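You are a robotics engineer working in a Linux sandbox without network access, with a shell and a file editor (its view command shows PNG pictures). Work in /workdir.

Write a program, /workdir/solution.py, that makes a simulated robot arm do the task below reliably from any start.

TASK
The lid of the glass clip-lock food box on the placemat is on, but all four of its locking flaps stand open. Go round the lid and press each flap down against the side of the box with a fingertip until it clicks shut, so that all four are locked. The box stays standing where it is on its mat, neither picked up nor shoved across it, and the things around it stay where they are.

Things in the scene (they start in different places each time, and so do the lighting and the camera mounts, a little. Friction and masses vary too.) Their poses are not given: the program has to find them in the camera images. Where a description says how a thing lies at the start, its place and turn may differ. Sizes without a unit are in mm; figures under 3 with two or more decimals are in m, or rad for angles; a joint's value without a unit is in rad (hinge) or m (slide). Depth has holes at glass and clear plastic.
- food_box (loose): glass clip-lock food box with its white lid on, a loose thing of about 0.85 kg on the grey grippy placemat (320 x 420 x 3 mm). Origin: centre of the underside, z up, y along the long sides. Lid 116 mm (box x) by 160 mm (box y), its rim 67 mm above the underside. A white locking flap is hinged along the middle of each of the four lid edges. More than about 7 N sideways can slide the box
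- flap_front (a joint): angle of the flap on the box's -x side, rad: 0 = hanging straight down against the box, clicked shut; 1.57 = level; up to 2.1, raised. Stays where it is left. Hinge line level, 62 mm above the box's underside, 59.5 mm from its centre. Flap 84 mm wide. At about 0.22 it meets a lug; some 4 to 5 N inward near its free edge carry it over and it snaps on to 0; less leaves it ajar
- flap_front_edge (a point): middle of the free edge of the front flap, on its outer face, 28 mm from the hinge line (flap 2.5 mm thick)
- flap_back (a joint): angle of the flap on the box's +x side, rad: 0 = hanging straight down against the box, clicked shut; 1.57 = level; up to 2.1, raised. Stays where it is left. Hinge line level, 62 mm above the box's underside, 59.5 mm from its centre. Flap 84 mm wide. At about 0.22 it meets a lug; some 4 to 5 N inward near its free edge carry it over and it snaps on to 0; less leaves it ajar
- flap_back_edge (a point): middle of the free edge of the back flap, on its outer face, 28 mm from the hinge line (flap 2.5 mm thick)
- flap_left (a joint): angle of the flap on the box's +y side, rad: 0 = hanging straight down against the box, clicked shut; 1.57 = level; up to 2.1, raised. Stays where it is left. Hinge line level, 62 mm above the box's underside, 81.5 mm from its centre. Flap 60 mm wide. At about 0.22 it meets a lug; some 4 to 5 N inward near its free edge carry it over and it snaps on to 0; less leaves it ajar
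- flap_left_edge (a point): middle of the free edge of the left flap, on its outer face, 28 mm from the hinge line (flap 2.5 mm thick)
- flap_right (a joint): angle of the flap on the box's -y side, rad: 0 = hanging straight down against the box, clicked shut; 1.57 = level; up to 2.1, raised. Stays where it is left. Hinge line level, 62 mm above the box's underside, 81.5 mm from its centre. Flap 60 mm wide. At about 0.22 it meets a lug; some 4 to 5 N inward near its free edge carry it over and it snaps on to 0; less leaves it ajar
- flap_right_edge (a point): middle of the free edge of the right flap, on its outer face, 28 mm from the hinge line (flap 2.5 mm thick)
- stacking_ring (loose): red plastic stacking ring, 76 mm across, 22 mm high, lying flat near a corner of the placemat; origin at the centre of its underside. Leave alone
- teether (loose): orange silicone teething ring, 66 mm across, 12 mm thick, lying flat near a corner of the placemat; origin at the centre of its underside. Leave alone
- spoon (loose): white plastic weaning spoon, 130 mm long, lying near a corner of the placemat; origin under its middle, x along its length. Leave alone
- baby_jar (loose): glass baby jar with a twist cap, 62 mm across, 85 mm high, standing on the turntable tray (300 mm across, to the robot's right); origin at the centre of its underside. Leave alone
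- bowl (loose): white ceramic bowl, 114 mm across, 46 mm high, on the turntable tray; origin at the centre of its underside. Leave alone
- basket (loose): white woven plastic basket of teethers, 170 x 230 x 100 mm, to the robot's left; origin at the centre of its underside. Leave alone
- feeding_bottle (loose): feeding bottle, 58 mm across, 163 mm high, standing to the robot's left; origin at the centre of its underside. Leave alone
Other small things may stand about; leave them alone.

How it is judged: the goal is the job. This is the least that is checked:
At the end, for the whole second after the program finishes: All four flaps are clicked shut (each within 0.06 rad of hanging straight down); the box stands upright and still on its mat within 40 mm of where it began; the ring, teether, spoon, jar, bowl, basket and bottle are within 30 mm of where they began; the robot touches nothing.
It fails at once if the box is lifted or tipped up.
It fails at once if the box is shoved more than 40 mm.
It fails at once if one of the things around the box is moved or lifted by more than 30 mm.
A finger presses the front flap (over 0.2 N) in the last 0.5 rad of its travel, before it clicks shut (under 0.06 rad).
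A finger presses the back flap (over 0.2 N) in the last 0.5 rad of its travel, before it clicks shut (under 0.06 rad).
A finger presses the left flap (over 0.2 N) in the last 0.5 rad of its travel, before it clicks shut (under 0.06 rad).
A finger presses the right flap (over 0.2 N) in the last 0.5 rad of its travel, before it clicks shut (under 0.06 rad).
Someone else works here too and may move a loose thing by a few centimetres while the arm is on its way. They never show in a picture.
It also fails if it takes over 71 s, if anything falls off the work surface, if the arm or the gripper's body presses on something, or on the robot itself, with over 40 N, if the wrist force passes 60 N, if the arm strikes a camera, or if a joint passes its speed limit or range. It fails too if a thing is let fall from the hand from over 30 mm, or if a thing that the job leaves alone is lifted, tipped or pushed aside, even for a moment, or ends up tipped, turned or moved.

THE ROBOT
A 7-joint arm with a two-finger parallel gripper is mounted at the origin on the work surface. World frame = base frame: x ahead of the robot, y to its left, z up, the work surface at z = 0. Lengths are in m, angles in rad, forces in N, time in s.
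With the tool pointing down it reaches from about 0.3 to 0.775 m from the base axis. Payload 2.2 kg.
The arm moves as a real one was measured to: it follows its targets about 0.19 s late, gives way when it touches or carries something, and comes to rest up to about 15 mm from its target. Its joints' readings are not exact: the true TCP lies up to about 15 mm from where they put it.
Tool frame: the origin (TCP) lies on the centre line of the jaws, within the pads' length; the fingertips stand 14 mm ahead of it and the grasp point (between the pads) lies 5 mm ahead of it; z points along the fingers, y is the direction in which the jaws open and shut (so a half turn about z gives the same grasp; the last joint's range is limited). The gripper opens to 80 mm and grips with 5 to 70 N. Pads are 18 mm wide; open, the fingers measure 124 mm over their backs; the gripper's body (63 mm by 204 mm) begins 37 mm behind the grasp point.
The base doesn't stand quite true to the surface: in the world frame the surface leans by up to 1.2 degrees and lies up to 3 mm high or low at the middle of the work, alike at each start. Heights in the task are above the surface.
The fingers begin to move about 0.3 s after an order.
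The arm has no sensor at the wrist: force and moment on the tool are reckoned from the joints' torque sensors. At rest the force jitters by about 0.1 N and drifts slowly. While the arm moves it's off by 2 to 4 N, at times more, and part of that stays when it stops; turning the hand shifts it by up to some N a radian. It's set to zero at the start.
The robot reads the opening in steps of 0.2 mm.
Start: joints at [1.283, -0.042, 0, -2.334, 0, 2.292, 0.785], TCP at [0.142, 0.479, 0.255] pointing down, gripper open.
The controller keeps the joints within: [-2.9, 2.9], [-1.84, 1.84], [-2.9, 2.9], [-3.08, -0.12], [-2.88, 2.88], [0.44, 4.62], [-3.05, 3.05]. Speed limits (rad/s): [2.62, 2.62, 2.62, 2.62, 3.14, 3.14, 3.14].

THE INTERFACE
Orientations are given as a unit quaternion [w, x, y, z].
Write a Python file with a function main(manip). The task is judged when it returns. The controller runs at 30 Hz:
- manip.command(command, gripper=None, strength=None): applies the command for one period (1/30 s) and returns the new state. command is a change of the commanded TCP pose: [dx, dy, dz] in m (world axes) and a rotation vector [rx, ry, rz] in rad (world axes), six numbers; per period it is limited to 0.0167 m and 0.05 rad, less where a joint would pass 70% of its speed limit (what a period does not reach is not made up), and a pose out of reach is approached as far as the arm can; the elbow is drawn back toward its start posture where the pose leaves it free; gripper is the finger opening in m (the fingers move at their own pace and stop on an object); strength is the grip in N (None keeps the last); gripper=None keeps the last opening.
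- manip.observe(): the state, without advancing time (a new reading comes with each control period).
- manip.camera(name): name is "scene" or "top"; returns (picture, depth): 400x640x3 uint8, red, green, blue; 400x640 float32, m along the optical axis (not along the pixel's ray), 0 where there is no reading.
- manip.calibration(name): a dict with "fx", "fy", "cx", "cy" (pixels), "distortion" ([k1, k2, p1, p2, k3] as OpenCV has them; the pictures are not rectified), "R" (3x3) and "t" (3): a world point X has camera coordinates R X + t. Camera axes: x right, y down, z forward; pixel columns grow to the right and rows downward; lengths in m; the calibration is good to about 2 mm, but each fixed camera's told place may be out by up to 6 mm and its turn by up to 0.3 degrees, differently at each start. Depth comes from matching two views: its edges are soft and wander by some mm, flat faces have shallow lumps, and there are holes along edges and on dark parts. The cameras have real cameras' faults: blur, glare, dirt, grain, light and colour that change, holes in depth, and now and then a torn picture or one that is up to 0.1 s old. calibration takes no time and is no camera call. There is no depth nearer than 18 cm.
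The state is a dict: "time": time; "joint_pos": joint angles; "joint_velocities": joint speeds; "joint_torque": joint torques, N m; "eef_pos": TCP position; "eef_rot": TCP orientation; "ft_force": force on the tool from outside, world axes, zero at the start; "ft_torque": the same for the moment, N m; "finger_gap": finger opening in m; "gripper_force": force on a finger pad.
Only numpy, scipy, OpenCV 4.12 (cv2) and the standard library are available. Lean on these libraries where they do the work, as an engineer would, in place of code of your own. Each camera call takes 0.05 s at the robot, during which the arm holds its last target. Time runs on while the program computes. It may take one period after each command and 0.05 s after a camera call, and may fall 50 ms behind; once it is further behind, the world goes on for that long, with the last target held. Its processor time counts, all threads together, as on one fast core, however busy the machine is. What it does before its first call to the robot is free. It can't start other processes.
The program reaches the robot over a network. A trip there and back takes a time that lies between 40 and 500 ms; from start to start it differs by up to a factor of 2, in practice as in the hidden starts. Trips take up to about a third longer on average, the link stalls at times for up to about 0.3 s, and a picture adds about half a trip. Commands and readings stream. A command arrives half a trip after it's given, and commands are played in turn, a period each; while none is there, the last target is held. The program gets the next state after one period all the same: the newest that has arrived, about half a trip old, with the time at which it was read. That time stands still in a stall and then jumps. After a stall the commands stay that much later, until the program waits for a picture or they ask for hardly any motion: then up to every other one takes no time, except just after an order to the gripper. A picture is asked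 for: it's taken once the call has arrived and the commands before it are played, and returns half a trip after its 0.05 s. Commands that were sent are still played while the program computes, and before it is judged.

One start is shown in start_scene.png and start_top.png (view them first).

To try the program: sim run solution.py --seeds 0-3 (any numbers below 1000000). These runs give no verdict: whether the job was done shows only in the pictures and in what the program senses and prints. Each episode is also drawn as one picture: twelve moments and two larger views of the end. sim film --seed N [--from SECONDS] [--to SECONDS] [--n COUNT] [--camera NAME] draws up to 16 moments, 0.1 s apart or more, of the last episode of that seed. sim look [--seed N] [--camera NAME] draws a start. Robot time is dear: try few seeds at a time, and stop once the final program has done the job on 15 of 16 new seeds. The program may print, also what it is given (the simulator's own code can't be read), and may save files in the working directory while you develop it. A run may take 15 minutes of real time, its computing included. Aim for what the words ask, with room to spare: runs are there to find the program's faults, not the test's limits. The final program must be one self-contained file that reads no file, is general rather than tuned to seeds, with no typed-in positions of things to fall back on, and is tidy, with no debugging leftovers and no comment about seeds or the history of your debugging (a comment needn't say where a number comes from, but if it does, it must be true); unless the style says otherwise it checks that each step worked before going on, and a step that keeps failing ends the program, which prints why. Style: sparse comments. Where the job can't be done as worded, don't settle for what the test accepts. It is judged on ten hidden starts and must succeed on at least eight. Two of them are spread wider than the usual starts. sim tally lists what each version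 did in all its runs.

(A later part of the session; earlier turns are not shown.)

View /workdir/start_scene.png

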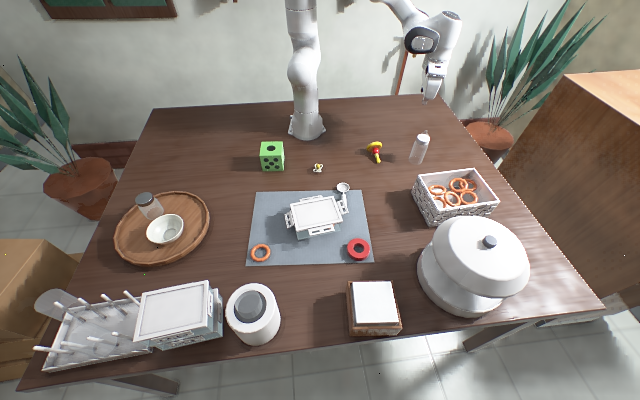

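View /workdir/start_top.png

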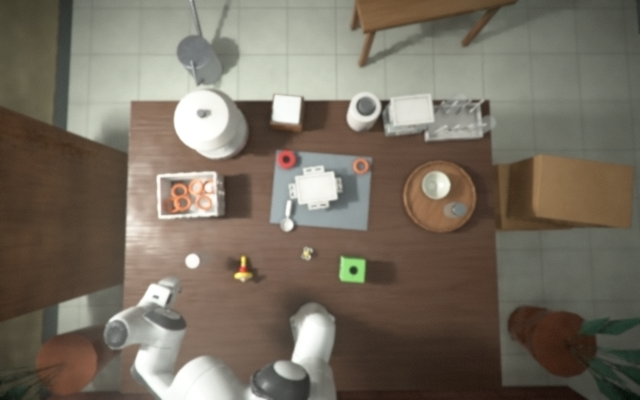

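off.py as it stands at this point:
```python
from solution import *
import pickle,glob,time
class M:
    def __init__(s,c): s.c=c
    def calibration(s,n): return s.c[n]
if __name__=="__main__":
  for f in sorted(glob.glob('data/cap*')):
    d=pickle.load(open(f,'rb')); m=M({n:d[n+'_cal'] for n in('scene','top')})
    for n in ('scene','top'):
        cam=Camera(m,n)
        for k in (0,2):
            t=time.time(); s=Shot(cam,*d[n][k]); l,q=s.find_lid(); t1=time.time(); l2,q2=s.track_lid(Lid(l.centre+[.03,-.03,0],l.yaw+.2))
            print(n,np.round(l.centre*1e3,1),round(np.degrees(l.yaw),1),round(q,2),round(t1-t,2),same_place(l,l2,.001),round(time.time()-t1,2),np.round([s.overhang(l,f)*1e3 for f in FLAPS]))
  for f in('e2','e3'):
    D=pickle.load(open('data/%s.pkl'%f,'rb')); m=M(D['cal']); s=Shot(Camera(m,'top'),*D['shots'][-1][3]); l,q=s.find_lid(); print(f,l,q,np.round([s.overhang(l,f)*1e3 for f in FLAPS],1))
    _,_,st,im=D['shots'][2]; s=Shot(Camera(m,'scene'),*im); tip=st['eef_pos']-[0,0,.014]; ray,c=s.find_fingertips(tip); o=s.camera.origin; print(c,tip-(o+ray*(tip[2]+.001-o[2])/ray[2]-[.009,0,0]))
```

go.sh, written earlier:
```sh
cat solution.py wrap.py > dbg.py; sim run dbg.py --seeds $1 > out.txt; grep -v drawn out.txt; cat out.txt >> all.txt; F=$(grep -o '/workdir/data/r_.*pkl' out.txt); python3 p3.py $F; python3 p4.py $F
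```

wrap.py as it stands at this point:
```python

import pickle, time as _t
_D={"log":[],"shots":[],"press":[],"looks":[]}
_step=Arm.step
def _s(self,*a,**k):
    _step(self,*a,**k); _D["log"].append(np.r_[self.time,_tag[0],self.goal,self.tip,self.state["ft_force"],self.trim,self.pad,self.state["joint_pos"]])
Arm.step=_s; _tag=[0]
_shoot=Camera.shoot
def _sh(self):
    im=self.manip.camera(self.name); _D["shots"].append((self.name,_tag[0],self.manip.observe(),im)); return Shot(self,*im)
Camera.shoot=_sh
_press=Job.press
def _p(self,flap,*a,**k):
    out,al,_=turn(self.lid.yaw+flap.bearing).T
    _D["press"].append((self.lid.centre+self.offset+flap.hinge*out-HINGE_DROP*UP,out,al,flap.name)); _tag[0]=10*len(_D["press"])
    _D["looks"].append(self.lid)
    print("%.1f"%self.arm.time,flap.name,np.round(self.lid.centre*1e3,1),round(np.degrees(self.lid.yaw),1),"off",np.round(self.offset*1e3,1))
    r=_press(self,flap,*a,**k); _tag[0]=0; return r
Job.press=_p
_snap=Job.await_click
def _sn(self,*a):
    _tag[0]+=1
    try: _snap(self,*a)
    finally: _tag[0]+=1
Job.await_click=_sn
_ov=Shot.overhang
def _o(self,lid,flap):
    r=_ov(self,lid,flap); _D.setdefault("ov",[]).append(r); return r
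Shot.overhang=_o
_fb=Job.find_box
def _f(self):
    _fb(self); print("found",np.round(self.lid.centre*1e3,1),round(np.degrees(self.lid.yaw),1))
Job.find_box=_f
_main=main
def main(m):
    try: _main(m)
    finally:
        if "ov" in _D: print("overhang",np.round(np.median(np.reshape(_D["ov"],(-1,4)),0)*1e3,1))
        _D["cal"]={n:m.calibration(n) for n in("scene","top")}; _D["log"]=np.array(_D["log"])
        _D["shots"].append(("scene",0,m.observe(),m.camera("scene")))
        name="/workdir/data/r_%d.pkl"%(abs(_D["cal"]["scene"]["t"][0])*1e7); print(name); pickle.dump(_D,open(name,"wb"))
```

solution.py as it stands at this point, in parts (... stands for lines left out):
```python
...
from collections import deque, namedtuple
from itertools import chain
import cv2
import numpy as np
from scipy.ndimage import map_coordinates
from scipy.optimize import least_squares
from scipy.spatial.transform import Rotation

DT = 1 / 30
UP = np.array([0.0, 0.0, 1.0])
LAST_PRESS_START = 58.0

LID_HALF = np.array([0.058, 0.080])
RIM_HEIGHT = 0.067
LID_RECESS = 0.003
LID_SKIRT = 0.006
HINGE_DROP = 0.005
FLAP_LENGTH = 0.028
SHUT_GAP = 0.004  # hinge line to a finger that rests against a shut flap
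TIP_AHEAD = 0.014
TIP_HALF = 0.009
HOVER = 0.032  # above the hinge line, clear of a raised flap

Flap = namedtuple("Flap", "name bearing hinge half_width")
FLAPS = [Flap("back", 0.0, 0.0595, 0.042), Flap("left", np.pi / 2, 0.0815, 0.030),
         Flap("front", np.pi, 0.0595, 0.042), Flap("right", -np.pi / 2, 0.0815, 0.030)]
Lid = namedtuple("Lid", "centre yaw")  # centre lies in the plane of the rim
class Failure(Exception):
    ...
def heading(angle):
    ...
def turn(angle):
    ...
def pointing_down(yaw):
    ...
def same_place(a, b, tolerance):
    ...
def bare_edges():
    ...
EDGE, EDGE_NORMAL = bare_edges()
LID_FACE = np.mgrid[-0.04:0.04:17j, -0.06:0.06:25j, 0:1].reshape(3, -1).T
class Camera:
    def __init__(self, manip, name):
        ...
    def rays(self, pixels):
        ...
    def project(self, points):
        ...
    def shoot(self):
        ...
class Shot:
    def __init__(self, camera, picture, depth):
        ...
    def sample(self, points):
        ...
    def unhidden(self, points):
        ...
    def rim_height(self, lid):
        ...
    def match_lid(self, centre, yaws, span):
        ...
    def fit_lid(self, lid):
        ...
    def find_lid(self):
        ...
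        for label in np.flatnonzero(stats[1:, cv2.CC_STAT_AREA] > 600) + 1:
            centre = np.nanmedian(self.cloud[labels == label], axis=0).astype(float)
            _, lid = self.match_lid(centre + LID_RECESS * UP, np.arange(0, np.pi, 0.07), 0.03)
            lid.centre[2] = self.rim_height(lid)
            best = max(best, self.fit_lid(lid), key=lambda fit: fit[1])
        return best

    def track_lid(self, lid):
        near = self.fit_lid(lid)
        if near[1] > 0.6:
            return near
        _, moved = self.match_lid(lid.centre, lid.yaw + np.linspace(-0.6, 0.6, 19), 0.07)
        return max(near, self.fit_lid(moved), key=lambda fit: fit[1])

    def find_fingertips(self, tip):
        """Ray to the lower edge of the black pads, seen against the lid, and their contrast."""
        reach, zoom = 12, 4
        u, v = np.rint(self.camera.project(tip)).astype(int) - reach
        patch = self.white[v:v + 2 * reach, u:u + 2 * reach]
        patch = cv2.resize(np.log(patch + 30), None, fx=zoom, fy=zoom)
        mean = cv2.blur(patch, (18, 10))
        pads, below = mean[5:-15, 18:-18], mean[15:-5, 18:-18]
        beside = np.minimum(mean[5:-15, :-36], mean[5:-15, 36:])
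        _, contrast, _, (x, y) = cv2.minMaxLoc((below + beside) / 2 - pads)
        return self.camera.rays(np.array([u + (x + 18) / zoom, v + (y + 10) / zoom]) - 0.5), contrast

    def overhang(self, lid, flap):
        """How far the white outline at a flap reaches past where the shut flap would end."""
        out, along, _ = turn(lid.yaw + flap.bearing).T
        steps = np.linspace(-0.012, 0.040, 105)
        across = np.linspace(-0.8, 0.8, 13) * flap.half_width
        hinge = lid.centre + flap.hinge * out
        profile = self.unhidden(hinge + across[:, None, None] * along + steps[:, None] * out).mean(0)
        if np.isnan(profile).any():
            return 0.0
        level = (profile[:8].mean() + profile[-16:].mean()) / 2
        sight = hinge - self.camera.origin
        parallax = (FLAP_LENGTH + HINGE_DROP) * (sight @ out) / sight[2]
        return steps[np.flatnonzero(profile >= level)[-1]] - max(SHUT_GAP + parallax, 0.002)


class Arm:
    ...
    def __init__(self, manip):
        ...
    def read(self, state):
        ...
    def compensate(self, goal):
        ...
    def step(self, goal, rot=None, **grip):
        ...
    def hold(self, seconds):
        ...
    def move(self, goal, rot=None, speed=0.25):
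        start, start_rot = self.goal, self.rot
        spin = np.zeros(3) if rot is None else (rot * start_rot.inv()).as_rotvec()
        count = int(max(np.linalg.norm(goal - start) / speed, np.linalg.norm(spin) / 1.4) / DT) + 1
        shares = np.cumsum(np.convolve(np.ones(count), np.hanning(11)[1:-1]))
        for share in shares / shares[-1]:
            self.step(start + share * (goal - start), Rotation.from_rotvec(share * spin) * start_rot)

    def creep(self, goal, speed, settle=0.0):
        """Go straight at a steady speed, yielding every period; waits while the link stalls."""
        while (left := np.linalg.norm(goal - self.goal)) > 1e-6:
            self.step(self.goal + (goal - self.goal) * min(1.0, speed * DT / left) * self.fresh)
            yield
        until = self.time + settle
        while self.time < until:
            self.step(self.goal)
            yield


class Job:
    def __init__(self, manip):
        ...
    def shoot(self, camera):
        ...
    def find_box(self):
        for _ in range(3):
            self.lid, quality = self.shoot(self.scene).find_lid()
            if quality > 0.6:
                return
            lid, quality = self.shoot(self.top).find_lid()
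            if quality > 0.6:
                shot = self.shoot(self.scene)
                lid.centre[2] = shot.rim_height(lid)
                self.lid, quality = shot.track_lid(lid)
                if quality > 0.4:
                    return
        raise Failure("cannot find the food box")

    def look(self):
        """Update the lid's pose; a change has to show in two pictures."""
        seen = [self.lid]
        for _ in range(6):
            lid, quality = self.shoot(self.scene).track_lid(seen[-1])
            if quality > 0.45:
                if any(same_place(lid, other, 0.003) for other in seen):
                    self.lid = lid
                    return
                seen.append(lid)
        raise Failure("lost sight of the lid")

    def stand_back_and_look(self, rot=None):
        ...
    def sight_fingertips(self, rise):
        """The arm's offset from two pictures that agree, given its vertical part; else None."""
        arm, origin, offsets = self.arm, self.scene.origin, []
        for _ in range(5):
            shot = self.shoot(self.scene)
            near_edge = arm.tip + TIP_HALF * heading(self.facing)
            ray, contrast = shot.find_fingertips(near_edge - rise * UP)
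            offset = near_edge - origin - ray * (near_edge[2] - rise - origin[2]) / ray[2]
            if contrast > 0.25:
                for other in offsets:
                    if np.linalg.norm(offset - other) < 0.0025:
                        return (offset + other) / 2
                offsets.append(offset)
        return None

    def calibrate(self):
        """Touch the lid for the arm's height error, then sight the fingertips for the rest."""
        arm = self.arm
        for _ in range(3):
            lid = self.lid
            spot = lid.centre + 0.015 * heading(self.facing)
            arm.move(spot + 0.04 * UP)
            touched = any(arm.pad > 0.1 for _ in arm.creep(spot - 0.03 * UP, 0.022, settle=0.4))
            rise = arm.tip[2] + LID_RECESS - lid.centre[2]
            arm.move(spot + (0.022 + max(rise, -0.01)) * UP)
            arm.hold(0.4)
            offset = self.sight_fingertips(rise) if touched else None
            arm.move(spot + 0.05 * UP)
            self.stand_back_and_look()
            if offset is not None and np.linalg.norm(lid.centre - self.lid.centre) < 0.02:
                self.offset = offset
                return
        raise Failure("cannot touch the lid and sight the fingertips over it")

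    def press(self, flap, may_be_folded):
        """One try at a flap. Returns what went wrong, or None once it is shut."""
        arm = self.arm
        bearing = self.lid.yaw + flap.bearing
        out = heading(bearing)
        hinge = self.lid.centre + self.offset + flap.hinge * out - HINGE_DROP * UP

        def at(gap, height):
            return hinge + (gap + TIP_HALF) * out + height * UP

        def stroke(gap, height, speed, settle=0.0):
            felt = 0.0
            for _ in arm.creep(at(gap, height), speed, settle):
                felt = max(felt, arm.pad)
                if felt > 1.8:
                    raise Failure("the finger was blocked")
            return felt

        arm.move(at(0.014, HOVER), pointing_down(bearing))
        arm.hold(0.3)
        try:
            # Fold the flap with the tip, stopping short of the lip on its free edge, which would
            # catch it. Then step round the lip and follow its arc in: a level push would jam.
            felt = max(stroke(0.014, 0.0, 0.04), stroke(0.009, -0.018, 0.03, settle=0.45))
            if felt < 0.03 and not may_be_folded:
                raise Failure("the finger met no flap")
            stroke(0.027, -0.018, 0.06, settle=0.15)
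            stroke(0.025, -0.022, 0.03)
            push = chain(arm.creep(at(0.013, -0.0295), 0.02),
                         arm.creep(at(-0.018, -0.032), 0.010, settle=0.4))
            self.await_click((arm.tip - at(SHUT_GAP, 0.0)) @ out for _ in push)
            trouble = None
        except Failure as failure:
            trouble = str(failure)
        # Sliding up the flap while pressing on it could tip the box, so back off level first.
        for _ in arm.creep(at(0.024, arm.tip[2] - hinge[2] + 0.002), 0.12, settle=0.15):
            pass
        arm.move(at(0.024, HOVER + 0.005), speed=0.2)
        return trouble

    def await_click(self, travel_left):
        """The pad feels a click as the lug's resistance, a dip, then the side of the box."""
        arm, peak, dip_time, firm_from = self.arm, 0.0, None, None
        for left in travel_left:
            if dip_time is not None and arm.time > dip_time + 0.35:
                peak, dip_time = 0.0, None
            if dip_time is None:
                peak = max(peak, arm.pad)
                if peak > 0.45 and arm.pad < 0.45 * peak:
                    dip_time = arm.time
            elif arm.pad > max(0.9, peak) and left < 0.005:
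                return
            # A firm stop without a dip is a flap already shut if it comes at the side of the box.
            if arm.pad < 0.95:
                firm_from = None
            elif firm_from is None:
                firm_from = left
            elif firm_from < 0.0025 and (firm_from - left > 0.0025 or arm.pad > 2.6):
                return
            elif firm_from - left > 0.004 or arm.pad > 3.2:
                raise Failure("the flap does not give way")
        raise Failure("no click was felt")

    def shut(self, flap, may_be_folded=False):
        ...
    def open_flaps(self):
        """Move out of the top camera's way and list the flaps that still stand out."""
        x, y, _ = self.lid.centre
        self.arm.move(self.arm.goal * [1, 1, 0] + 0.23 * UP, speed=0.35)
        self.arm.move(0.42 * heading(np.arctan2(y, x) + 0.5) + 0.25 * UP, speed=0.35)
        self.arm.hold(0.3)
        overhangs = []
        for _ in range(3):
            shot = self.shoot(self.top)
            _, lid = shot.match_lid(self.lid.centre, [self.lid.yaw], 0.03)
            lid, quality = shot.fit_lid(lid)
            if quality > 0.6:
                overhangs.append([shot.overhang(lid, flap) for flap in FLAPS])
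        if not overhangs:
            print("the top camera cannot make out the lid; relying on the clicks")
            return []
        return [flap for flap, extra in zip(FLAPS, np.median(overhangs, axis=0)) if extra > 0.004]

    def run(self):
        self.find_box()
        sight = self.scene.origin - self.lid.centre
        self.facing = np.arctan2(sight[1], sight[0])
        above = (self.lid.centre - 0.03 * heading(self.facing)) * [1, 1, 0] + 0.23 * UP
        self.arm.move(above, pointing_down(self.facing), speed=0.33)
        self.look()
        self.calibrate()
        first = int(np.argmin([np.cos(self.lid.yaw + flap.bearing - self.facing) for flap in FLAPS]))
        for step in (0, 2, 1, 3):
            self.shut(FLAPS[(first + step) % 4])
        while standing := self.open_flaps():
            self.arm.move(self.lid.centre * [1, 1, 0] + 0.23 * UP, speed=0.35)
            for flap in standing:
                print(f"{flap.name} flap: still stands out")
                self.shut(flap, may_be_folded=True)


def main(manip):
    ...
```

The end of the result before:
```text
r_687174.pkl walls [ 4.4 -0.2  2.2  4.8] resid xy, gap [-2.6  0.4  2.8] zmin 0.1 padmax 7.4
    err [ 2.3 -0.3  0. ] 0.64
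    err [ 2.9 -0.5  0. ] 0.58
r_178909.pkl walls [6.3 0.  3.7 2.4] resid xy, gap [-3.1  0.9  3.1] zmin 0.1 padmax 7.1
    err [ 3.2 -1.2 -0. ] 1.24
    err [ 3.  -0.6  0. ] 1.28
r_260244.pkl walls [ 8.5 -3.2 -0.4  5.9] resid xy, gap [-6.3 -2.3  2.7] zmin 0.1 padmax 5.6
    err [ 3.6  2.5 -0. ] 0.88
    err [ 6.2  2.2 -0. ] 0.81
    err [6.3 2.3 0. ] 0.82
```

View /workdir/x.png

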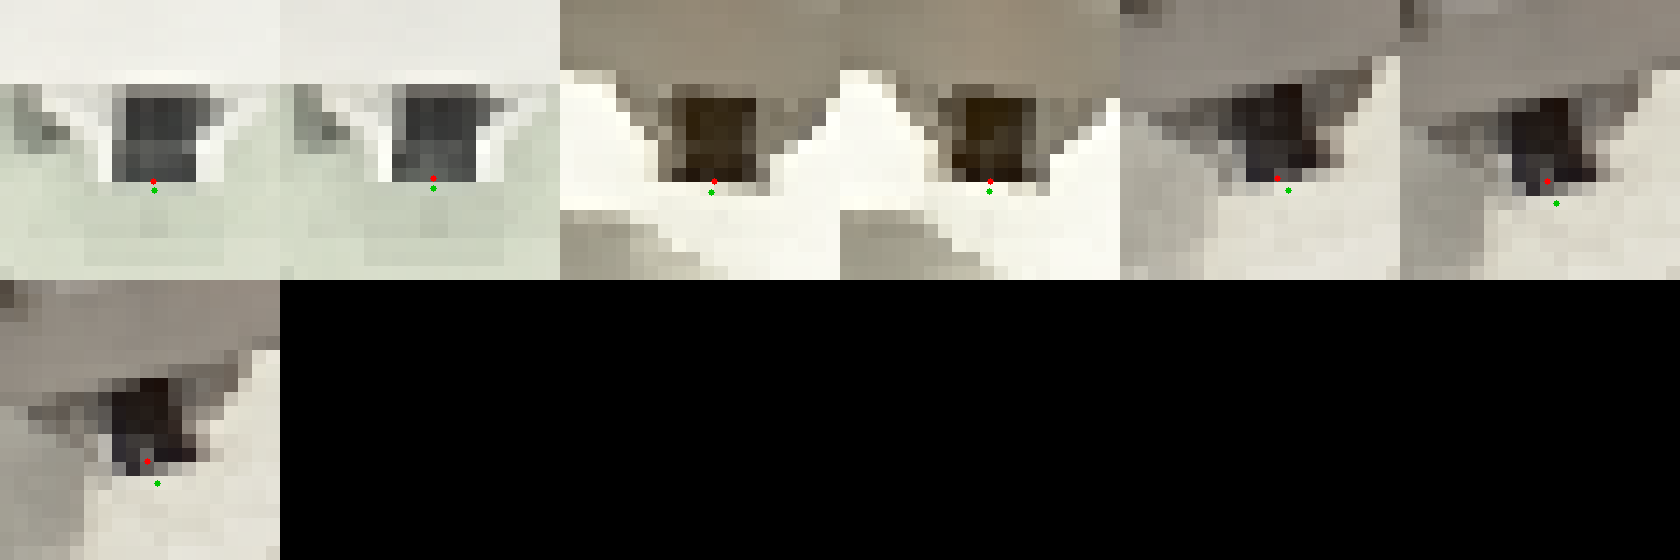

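```bash
cd /workdir; python3 - <<'E'
s=open('solution.py').read()
def rep(a,b):
    global s
    assert s.count(a)==1,a; s=s.replace(a,b)
rep("SHUT_GAP = 0.004","SHUT_GAP = 0.003")
rep("""        return self.camera.rays(np.array([u + (x + 18) / zoom, v + (y + 10) / zoom]) - 0.5), contrast
""","""        bleed = 0.75  # pixels by which the bright lid eats into the pads
        pixel = np.array([u + (x + 18) / zoom, v + (y + 10) / zoom + bleed]) - 0.5
        return self.camera.rays(pixel), contrast
""")
rep("""    def creep(self, goal, speed, settle=0.0):""","""    def dart(self, goal, settle):
        \"\"\"Leave a contact without easing in.\"\"\"
        for _ in self.creep(goal, 0.12, settle):
            pass

    def creep(self, goal, speed, settle=0.0):""")
rep("""            arm.move(spot + (0.022 + max(rise, -0.01)) * UP)
            arm.hold(0.4)
""","""            arm.dart(spot + (0.022 + max(rise, -0.01)) * UP, settle=0.7)
""")
rep("arm.creep(spot - 0.03 * UP, 0.022","arm.creep(spot - 0.03 * UP, 0.02")
rep("""        for _ in arm.creep(at(0.024, arm.tip[2] - hinge[2] + 0.002), 0.12, settle=0.15):
            pass
""","""        arm.dart(at(0.024, arm.tip[2] - hinge[2] + 0.002), settle=0.15)
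""")
rep("""                if felt > 1.8:
                    raise Failure("the finger was blocked")
            return felt
""","""                if arm.pad > 1.5 and arm.tip[2] > hinge[2] - 0.008:
                    raise Failure("the finger was blocked")
                if arm.pad > 1.0 and height < arm.tip[2] - hinge[2] < -0.008 and gap < 0.012:
                    break
            return felt
""")
i=s.index("        def stroke("); j=s.index("            push = chain")
s=s[:i]+'''        arm.move(at(0.014, HOVER), pointing_down(bearing))
        arm.hold(0.3)
        try:
            # Fold the flap with the tip, stopping short of the lip on its free edge, which would
            # catch it. Then step round the lip and follow its arc in: a level push would jam.
            fold = chain(arm.creep(at(0.014, 0.0), 0.04), arm.creep(at(0.009, -0.018), 0.03, settle=0.45))
            if not self.await_fold(hinge[2] - arm.tip[2] for _ in fold) and not may_be_folded:
                raise Failure("the finger met no flap")
            arm.dart(at(0.027, -0.018), settle=0.3)
'''+s[j:]
rep("""            push = chain(arm.creep(at(0.013, -0.0295), 0.02),
""","""            push = chain(arm.creep(at(0.025, -0.022), 0.03), arm.creep(at(0.013, -0.0295), 0.02),
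""")
rep("""            self.await_click((arm.tip - at(SHUT_GAP, 0.0)) @ out for _ in push)
""","""            left = self.await_click((arm.tip - at(SHUT_GAP, 0.0)) @ out for _ in push)
            self.offset = self.offset + 0.6 * np.clip(left, -0.005, 0.005) * out
""")
rep('''    def await_click(self, travel_left):
        """The pad feels a click as the lug's resistance, a dip, then the side of the box."""
''','''    def await_fold(self, depths):
        """Whether the pad felt the flap on its way down past the hinge line."""
        felt = False
        for depth in depths:
            felt = felt or self.arm.pad > 0.03
            if self.arm.pad > 1.5 and depth < 0.008:
                raise Failure("the finger was blocked on its way down")
            if self.arm.pad > 1.0 and depth >= 0.008:
                break
        return felt

    def await_click(self, travel_left):
        """A click is the lug's resistance, a dip, then the side of the box; returns where that was."""
''')
rep("""and left < 0.005:
                return
""","""and left < 0.006:
                return left
""")
rep("""elif firm_from < 0.0025 and (firm_from - left > 0.0025 or arm.pad > 2.6):
                return
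""","""elif firm_from < 0.0025 and (firm_from - left > 0.0025 or arm.pad > 2.6):
                return firm_from
""")
open('solution.py','w').write(s)
w=open('wrap.py').read().replace("try: _snap","try: return _snap"); open('wrap.py','w').write(w)
E
sh go.sh 10-13;  python3 p6.py $(grep -o '/workdir/data/r_.*pkl' out.txt)
```

View /workdir/v.png

View /workdir/w.png

```text
seed 10: ran (46.09 s)
  peaks (forces smoothed over 0.04 s; joint_speed as a share of its limit): {'wrist_N': 11.46, 'joint_speed': 0.38}
  printed:
    found [ 555.6 -159.1   69.7] 39.9
    10.3 front [ 555.6 -159.1   69.7] 39.9 off [ 5.6 -3.   6.1]
    17.6 back [ 555.6 -159.    69.7] 40.0 off [ 4.5 -3.9  6.1]
    26.7 right [ 555.6 -159.2   69.7] 39.7 off [ 3.8 -4.5  6.1]
    35.2 left [ 554.9 -158.5   69.7] 39.5 off [ 4.6 -5.5  6.1]
    all four flaps are shut
    overhang [-0.5  0.4 -1.5 -0.5]
    /workdir/data/r_526950.pkl
seed 11: ran (44.43 s, 0.1 s of it while the program computed)
  peaks (forces smoothed over 0.04 s; joint_speed as a share of its limit): {'wrist_N': 10.24, 'joint_speed': 0.39}
  printed:
    found [ 528.2 -140.6   73.5] 26.9
    9.7 front [ 528.2 -140.7   73.5] 26.9 off [7.7 3.4 2.5]
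    16.9 back [ 528.6 -140.5   73.5] 27.0 off [7.7 3.4 2.5]
    25.8 right [ 529.  -140.3   73.5] 26.2 off [7.  3.  2.5]
    33.8 left [ 528.5 -140.4   73.5] 26.3 off [7.4 2.1 2.5]
    all four flaps are shut
    overhang [-1.5  0.   0.2  0. ]
    /workdir/data/r_214277.pkl
seed 12: ran (43.87 s)
  peaks (forces smoothed over 0.04 s; joint_speed as a share of its limit): {'wrist_N': 10.84, 'joint_speed': 0.44}
  printed:
    found [606.2 113.6  64.6] 154.3
    8.7 back [606.2 113.6  64.6] 154.3 off [ 3.3  0.2 10.4]
    15.9 front [606.3 113.6  64.6] 154.3 off [ 2.4  0.6 10.4]
    24.4 left [606.2 113.6  64.6] 154.3 off [ 2.5  0.6 10.4]
    32.8 right [606.3 113.5  64.6] 154.3 off [ 2.9  1.4 10.4]
    all four flaps are shut
    overhang [-1.7 -1.8  0.   1.5]
    /workdir/data/r_31187.pkl
seed 13: ran (45.9 s)
  peaks (forces smoothed over 0.04 s; joint_speed as a share of its limit): {'wrist_N': 12.06, 'joint_speed': 0.42}
  printed:
    found [504.3  28.9  67.1] 167.0
    9.1 back [504.4  28.8  67.1] 167.0 off [12.5 -0.1  8. ]
    16.2 front [504.5  28.8  67.1] 166.9 off [11.5  0.2  8. ]
    25.6 left [504.1  28.9  67.1] 166.8 off [11.2  0.3  8. ]
    33.6 right [504.3  29.4  67.1] 166.6 off [11.1 -0.1  8. ]
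    all four flaps are shut
    overhang [-2.7 -1.1 -1.5 -1. ]
    /workdir/data/r_422826.pkl
4 run
r_526950.pkl walls [5.4 1.5 5.1 2.8] resid xy, gap [-0.8 -2.1  3.7] zmin 0.1 padmax 6.5
    err [ 0.7  2.8 -0. ] 0.87
    err [0.9 1.4 0. ] 0.78
r_214277.pkl walls [2.9 1.6 4.7 4.1] resid xy, gap [-0.5 -0.6  3.3] zmin 0.2 padmax 4.7
    err [0.9 0.5 0. ] 0.9
    err [ 0.   0.6 -0. ] 0.86
/r_31187.pkl walls [4.6 3.2 1.4 3.1] resid xy, gap [-0.3  1.1  3.1] zmin 0.3 padmax 4.9
    err [-0.4 -1.2 -0. ] 0.35
    err [ 0.9 -0.9  0. ] 0.36
r_422826.pkl walls [4.7 2.4 3.6 0.9] resid xy, gap [-1.4 -1.1  2.9] zmin 0.1 padmax 5.4
    err [1.3 1.1 0. ] 0.84
    err [ 1.5  1.  -0. ] 0.84
```

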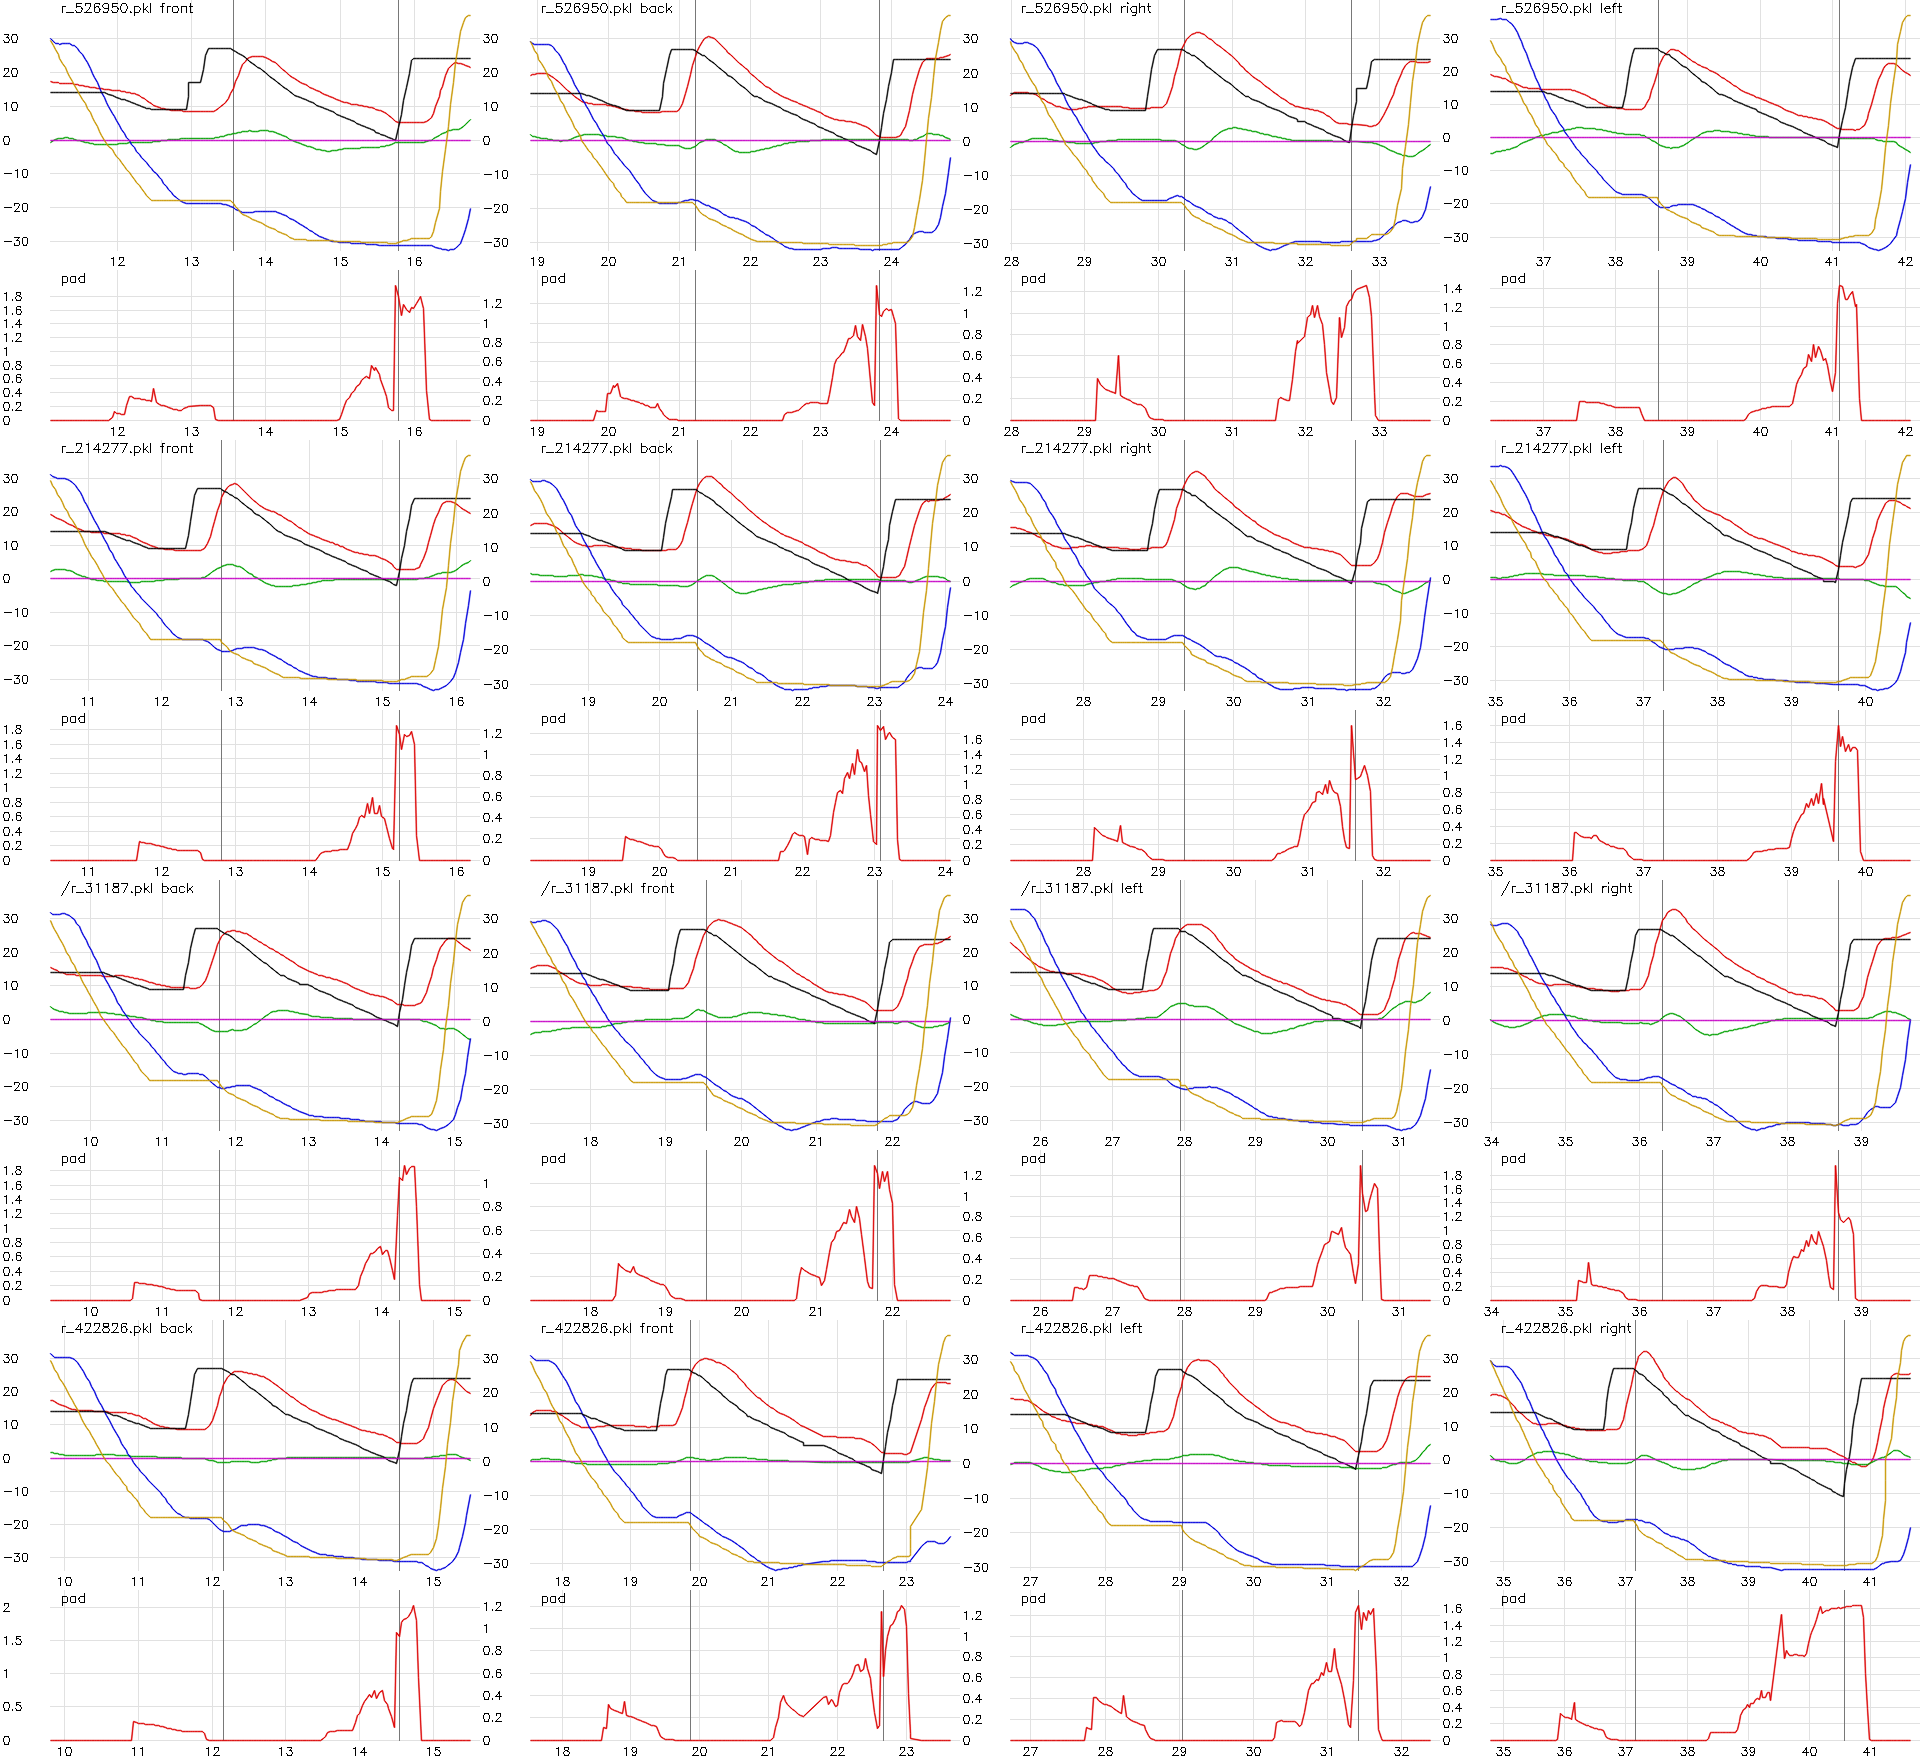

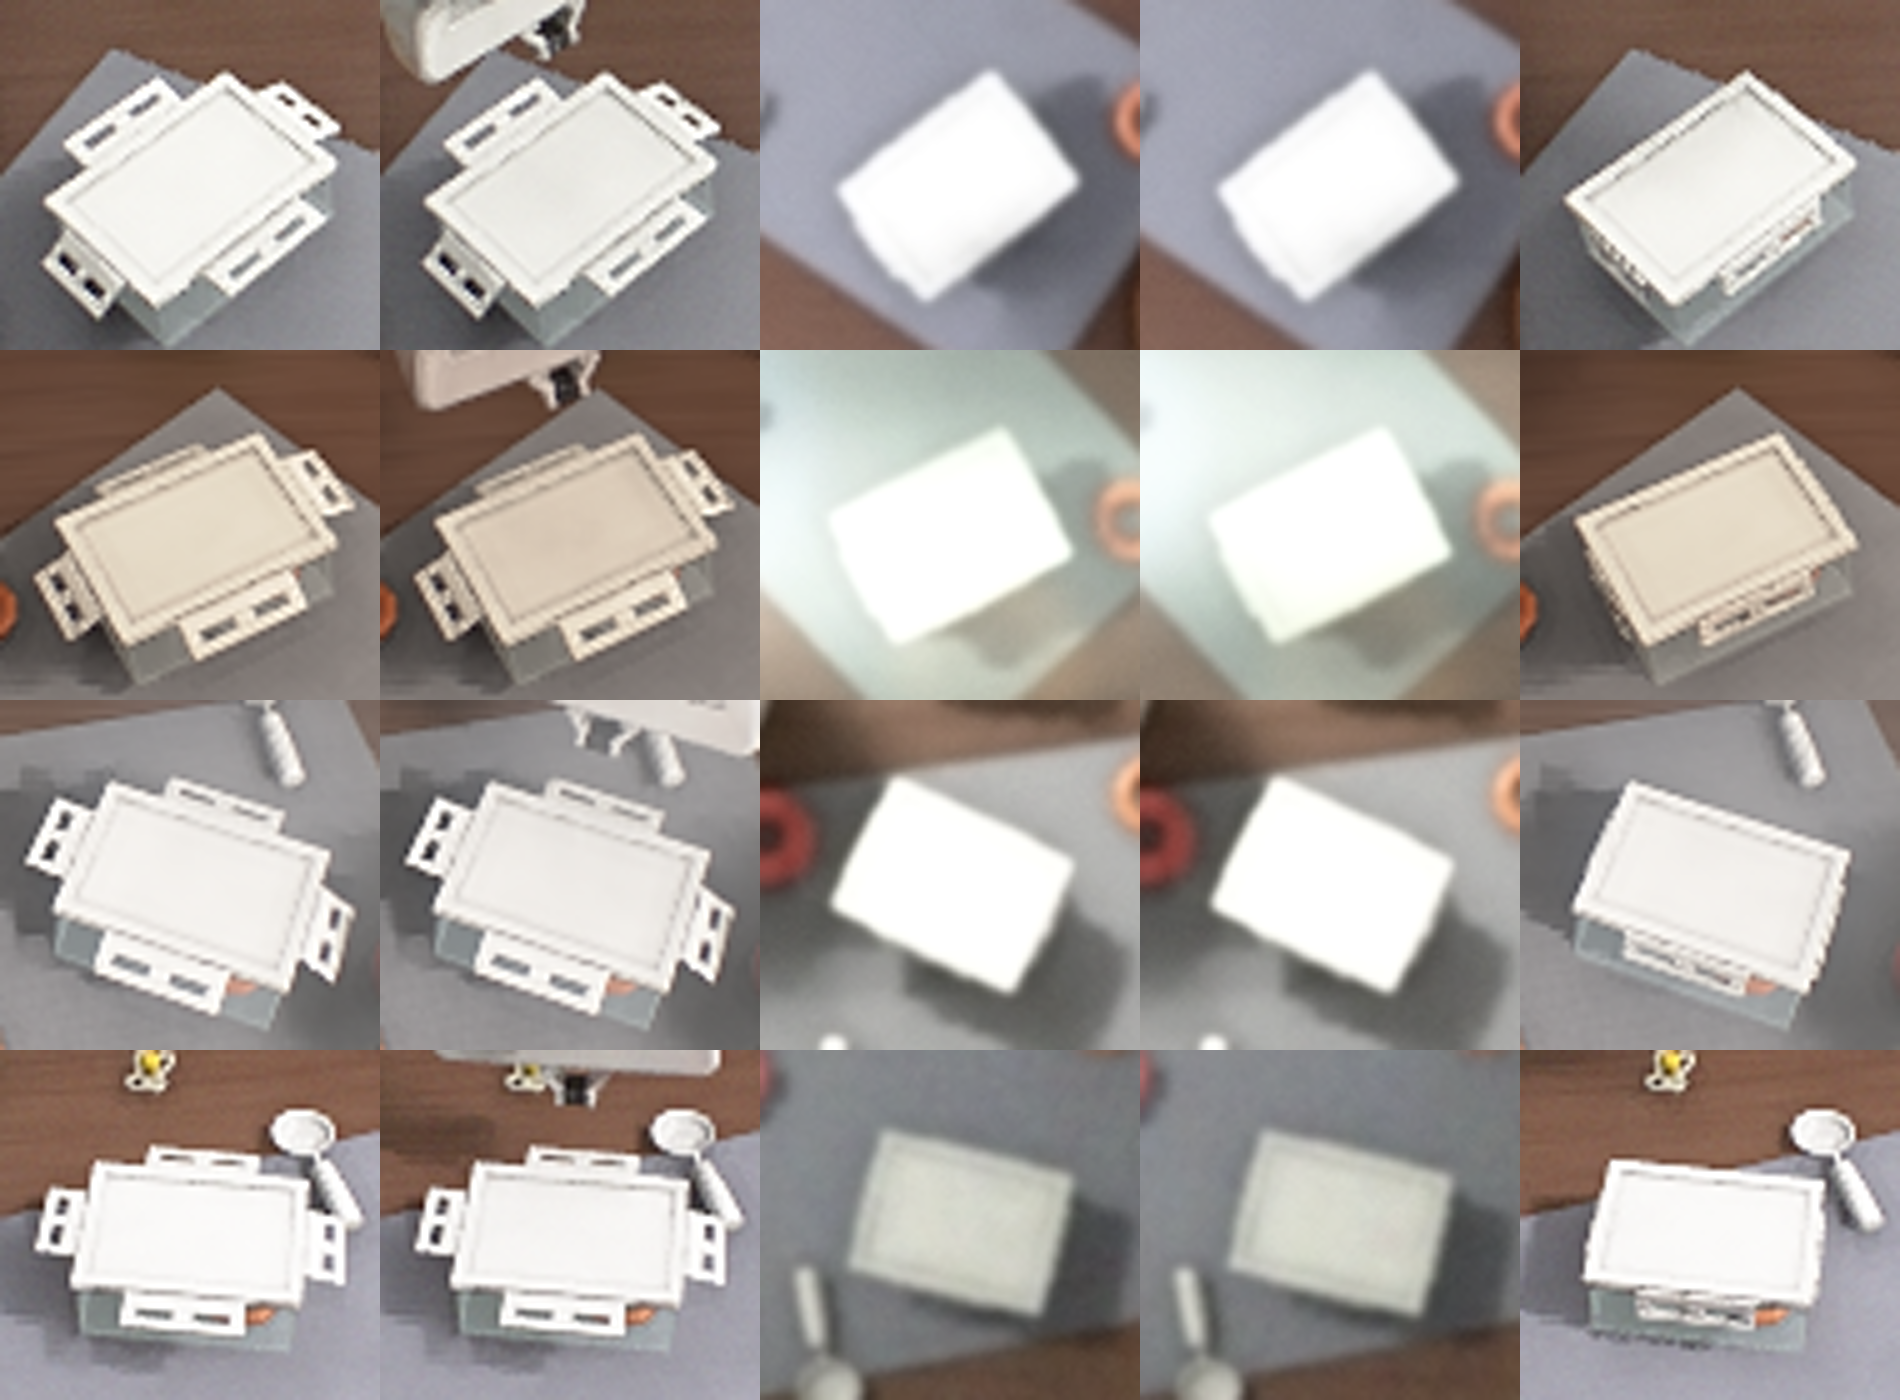

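```bash
cd /workdir; python3 p6.py data/r_31187.pkl data/r_214277.pkl data/r_526950.pkl >/dev/null; cat > p7.py <<'E'
from off import *
import sys
rng=np.random.default_rng(0)
for f in sys.argv[1:]:
    D=pickle.load(open(f,'rb')); m=M(D['cal']); L=D['log']; cam=Camera(m,'scene'); lid=D['looks'][0]; qs=[];bad=0;nq=[]
    for n,tag,s,im in D['shots']:
        if n!='scene' or s['eef_pos'][2]<.122: continue
        sh=Shot(cam,*im); l,q=sh.track_lid(lid); qs.append(round(q,2))
        for k in range(8):
            l0=Lid(l.centre+rng.uniform(.008,.06)*heading(l.yaw+k*np.pi/4),l.yaw+rng.uniform(-.3,.3)*(k%3==0))
            a,qa=sh.fit_lid(l0)
            if not same_place(a,l,.003): nq.append(qa)
            bad+=not same_place(sh.track_lid(l0)[0],l,.003)
    sh=Shot(cam,*D['shots'][0][3]); P=sh.cloud[sh.cloud[...,2]>lid.centre[2]+.005]; P=P[(P[:,2]<.3)&(np.linalg.norm(P[:,:2]-lid.centre[:2],axis=1)>.125)]; cl=[]
    for fl in FLAPS:
        Q=(P-lid.centre)@turn(lid.yaw+fl.bearing)-[fl.hinge+.03,0,0]
        cl.append(np.sort(np.linalg.norm(np.clip(abs(Q[:,:2])-[.04,.104],0,None),axis=1))[8])
    still=[]
    for i in range(len(D['press'])):
        K=L[L[:,1]==10*(i+1)+1]; 
        if not len(K): continue
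        g=K[:,5:8]@D['press'][i][1]; w=[g[j-9]-g[j] for j in range(9,len(K)) if K[j-9:j+1,14].min()>.5 and K[j,0]-K[j-9,0]>.25]
        still.append(round(min(w)*1e3,1) if w else None)
    print(f[-12:],[float(q) for q in qs],'bad',bad,'wrong q max',round(max(nq),2),'clear',np.round(np.array(cl)*1e3),'still',[s and float(s) for s in still])
E
python3 p7.py data/r_*.pkl
```

View /workdir/x.png

```text
r_178909.pkl [1.0, 1.0, 0.87, 0.97, 0.9, 0.87, 0.83, 0.94] bad 5 wrong q max 0.7 clear [202. 187.  98. 104.] still [1.7, 1.3, 1.7, 1.1]
r_214277.pkl [1.0, 1.0, 1.0, 1.0, 1.0, 0.83, 0.86, 1.0] bad 8 wrong q max 0.72 clear [127. 129. 104. 119.] still [1.5, 1.1, 1.0, 1.2]
r_260244.pkl [1.0, 0.98, 1.0, 1.0, 1.0, 0.9, 0.81, 1.0] bad 6 wrong q max 0.78 clear [ 80. 136. 155.  46.] still [0.7, 1.0, 1.4, 1.7]
/r_31187.pkl [1.0, 1.0, 1.0, 1.0, 1.0, 1.0, 1.0, 0.98] bad 3 wrong q max 0.67 clear [151. 171.  70.  74.] still [1.8, 1.4, 1.5, 1.1]
r_422826.pkl [0.97, 0.97, 0.98, 0.97, 0.98, 0.98, 1.0, 0.99] bad 3 wrong q max 0.86 clear [131. 116. 171. 180.] still [1.7, 0.8, 1.2, np.float64(-0.0)]
r_526950.pkl [1.0, 1.0, 1.0, 1.0, 1.0, 0.86, 0.74, 0.88, 1.0] bad 3 wrong q max 0.73 clear [108. 119. 124.  83.] still [1.6, 1.1, 1.4, 1.5]
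r_687174.pkl [1.0, 1.0, 1.0, 1.0, 1.0, 0.81, 0.8, 1.0] bad 10 wrong q max 0.72 clear [154. 201. 122.  92.] still [1.6, 1.3, 1.1, 1.4]
```

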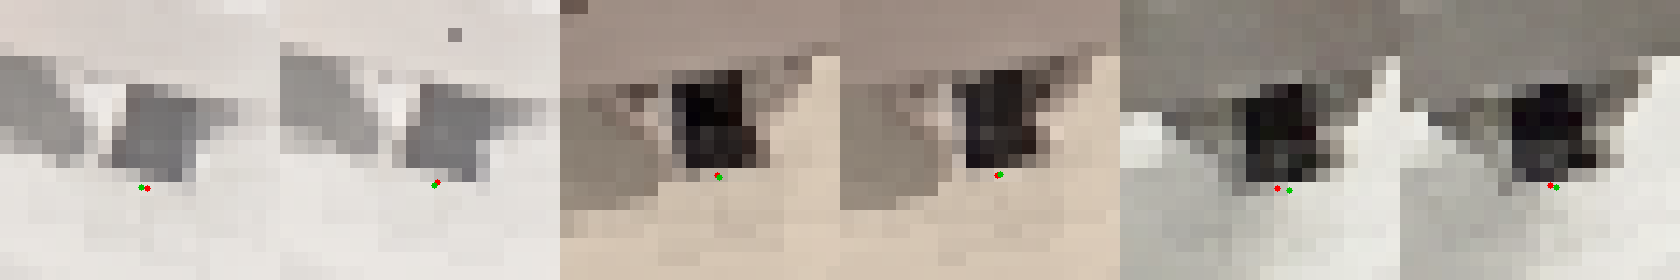

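```bash
cd /workdir; python3 - <<'E'
s=open('solution.py').read()
def rep(a,b):
    global s
    assert s.count(a)==1,a; s=s.replace(a,b)
def between(a,b,new):
    global s
    i=s.index(a); j=s.index(b,i); s=s[:i]+new+s[j:]
between("    def track_lid","    def find_fingertips",'''    def track_lid(self, lid):
        _, moved = self.match_lid(lid.centre, lid.yaw + np.linspace(-0.6, 0.6, 21), 0.075)
        return max(self.fit_lid(lid), self.fit_lid(moved), key=lambda fit: fit[1])

''')
rep("if contrast > 0.25:","if contrast > 0.12:")
rep("""            if quality > 0.6:
                return
            lid, quality = self.shoot(self.top).find_lid()
            if quality > 0.6:""","""            if quality > 0.8:
                return
            lid, quality = self.shoot(self.top).find_lid()
            if quality > 0.8:""")
rep("if quality > 0.4:","if quality > 0.5:")
rep("if quality > 0.45:","if quality > 0.5:")
rep("""        level = (profile[:8].mean() + profile[-16:].mean()) / 2
""","""        level = (profile[:8].mean() + profile[24:].min()) / 2
""")
rep("steps[np.flatnonzero(profile >= level)[-1]]","steps[8 + np.argmax(profile[8:] < level)]")
between("        arm, peak, dip_time","    def shut",'''        arm, peak, dip_time, firm = self.arm, 0.0, None, []
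        for left in travel_left:
            if dip_time is not None and arm.time > dip_time + 0.35:
                peak, dip_time = 0.0, None
            if dip_time is None:
                peak = max(peak, arm.pad)
                if peak > 0.45 and arm.pad < 0.45 * peak:
                    dip_time = arm.time
            elif arm.pad > max(0.9, peak) and left < 0.006:
                return left
            # The dip is missing if the link stalled or the flap was shut already. The lug yields
            # steadily, so a dead stop at the side of the box also means shut.
            firm = firm + [(arm.time, left)] if arm.pad > 0.9 else []
            if firm:
                earlier = [was for time, was in firm if time < arm.time - 0.28]
                stopped = bool(earlier) and earlier[-1] - left < 0.0003
                yielded = firm[0][1] - left
                if firm[0][1] < 0.003 and (stopped or yielded > 0.0035):
                    return firm[0][1]
                if yielded > 0.004 or arm.pad > 3.2:
                    raise Failure("the flap does not give way")
        raise Failure("no click was felt")

''')
between("        while standing","\n\ndef main",'''        standing = self.open_flaps()
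        if standing:
            self.arm.move(self.lid.centre * [1, 1, 0] + TRAVEL_HEIGHT * UP, speed=0.35)
            for flap in standing:
                print(f"{flap.name} flap: still stands out")
                self.shut(flap, may_be_folded=True)
            if self.open_flaps():
                raise Failure("a flap still seems to stand out after a second press")
''')
rep("""        x, y, _ = self.lid.centre
""","""        if self.arm.time > LAST_CHECK_START:
            print("no time for a last look; relying on the clicks")
            return []
        x, y, _ = self.lid.centre
""")
s=s.replace("+ 0.23 * UP","+ TRAVEL_HEIGHT * UP").replace("+ 0.25 * UP","+ TRAVEL_HEIGHT * UP")
rep("LAST_PRESS_START = 58.0\n","LAST_PRESS_START = 59.0\nLAST_CHECK_START = 64.0\nTRAVEL_HEIGHT = 0.235\n")
open('solution.py','w').write(s)
E
python3 p7.py data/r_*.pkl | cut -c1-110; python3 off.py | tail -4
cat > p8.py <<'E'
from off import *
import sys
for f in sys.argv[1:]:
    D=pickle.load(open(f,'rb')); m=M(D['cal']); cam=Camera(m,'top'); o=[]
    for n,tag,s,im in D['shots']:
        if n=='top':
            sh=Shot(cam,*im); l,q=sh.find_lid(); o.append([sh.overhang(l,f)*1e3 for f in FLAPS]+[q])
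    print(np.round(np.median(o,0),1))
E
python3 p8.py data/r_*.pkl
```

```text
r_178909.pkl [1.0, 1.0, 0.87, 0.97, 0.9, 0.87, 0.83, 0.94] bad 0 wrong q max 0.7 clear [202. 187.  98. 104.] s
r_214277.pkl [1.0, 1.0, 1.0, 1.0, 1.0, 0.83, 0.86, 1.0] bad 0 wrong q max 0.72 clear [127. 129. 104. 119.] sti
r_260244.pkl [1.0, 0.98, 1.0, 1.0, 1.0, 0.9, 0.81, 1.0] bad 0 wrong q max 0.78 clear [ 80. 136. 155.  46.] sti
/r_31187.pkl [1.0, 1.0, 1.0, 1.0, 1.0, 1.0, 1.0, 0.98] bad 0 wrong q max 0.67 clear [151. 171.  70.  74.] stil
r_422826.pkl [0.97, 0.97, 0.98, 0.97, 0.98, 0.98, 1.0, 0.99] bad 0 wrong q max 0.86 clear [131. 116. 171. 180.
r_526950.pkl [1.0, 1.0, 1.0, 1.0, 1.0, 0.86, 0.74, 0.88, 1.0] bad 0 wrong q max 0.73 clear [108. 119. 124.  83
r_687174.pkl [1.0, 1.0, 1.0, 1.0, 1.0, 0.81, 0.8, 1.0] bad 0 wrong q max 0.72 clear [154. 201. 122.  92.] stil
e2 Lid(centre=array([0.54129702, 0.00937448, 0.06999038]), yaw=np.float64(0.6749299642099248)) 0.9767441860465116 [ 4.   5.5 -2.2  2. ]
0.7956304550170898 [ 0.00926829  0.0006881  -0.001     ]
e3 Lid(centre=array([0.54355989, 0.01343103, 0.07173894]), yaw=np.float64(0.6436054119674192)) 1.0 [-0.5  2.  -2.4  0.5]
0.8459477424621582 [ 0.00852003  0.00087282 -0.001     ]
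[-0.8 -1.6 -1.   1.   1. ]
Traceback (most recent call last):
  File "/workdir/p8.py", line 7, in <module>
    sh=Shot(cam,*im); l,q=sh.find_lid(); o.append([sh.overhang(l,f)*1e3 for f in FLAPS]+[q])
                                                   ~~~~~~~~~~~^^^^^
  File "/workdir/solution.py", line 196, in overhang
    out, along, _ = turn(lid.yaw + flap.bearing).T
                         ^^^^^^^
AttributeError: 'NoneType' object has no attribute 'yaw'
```

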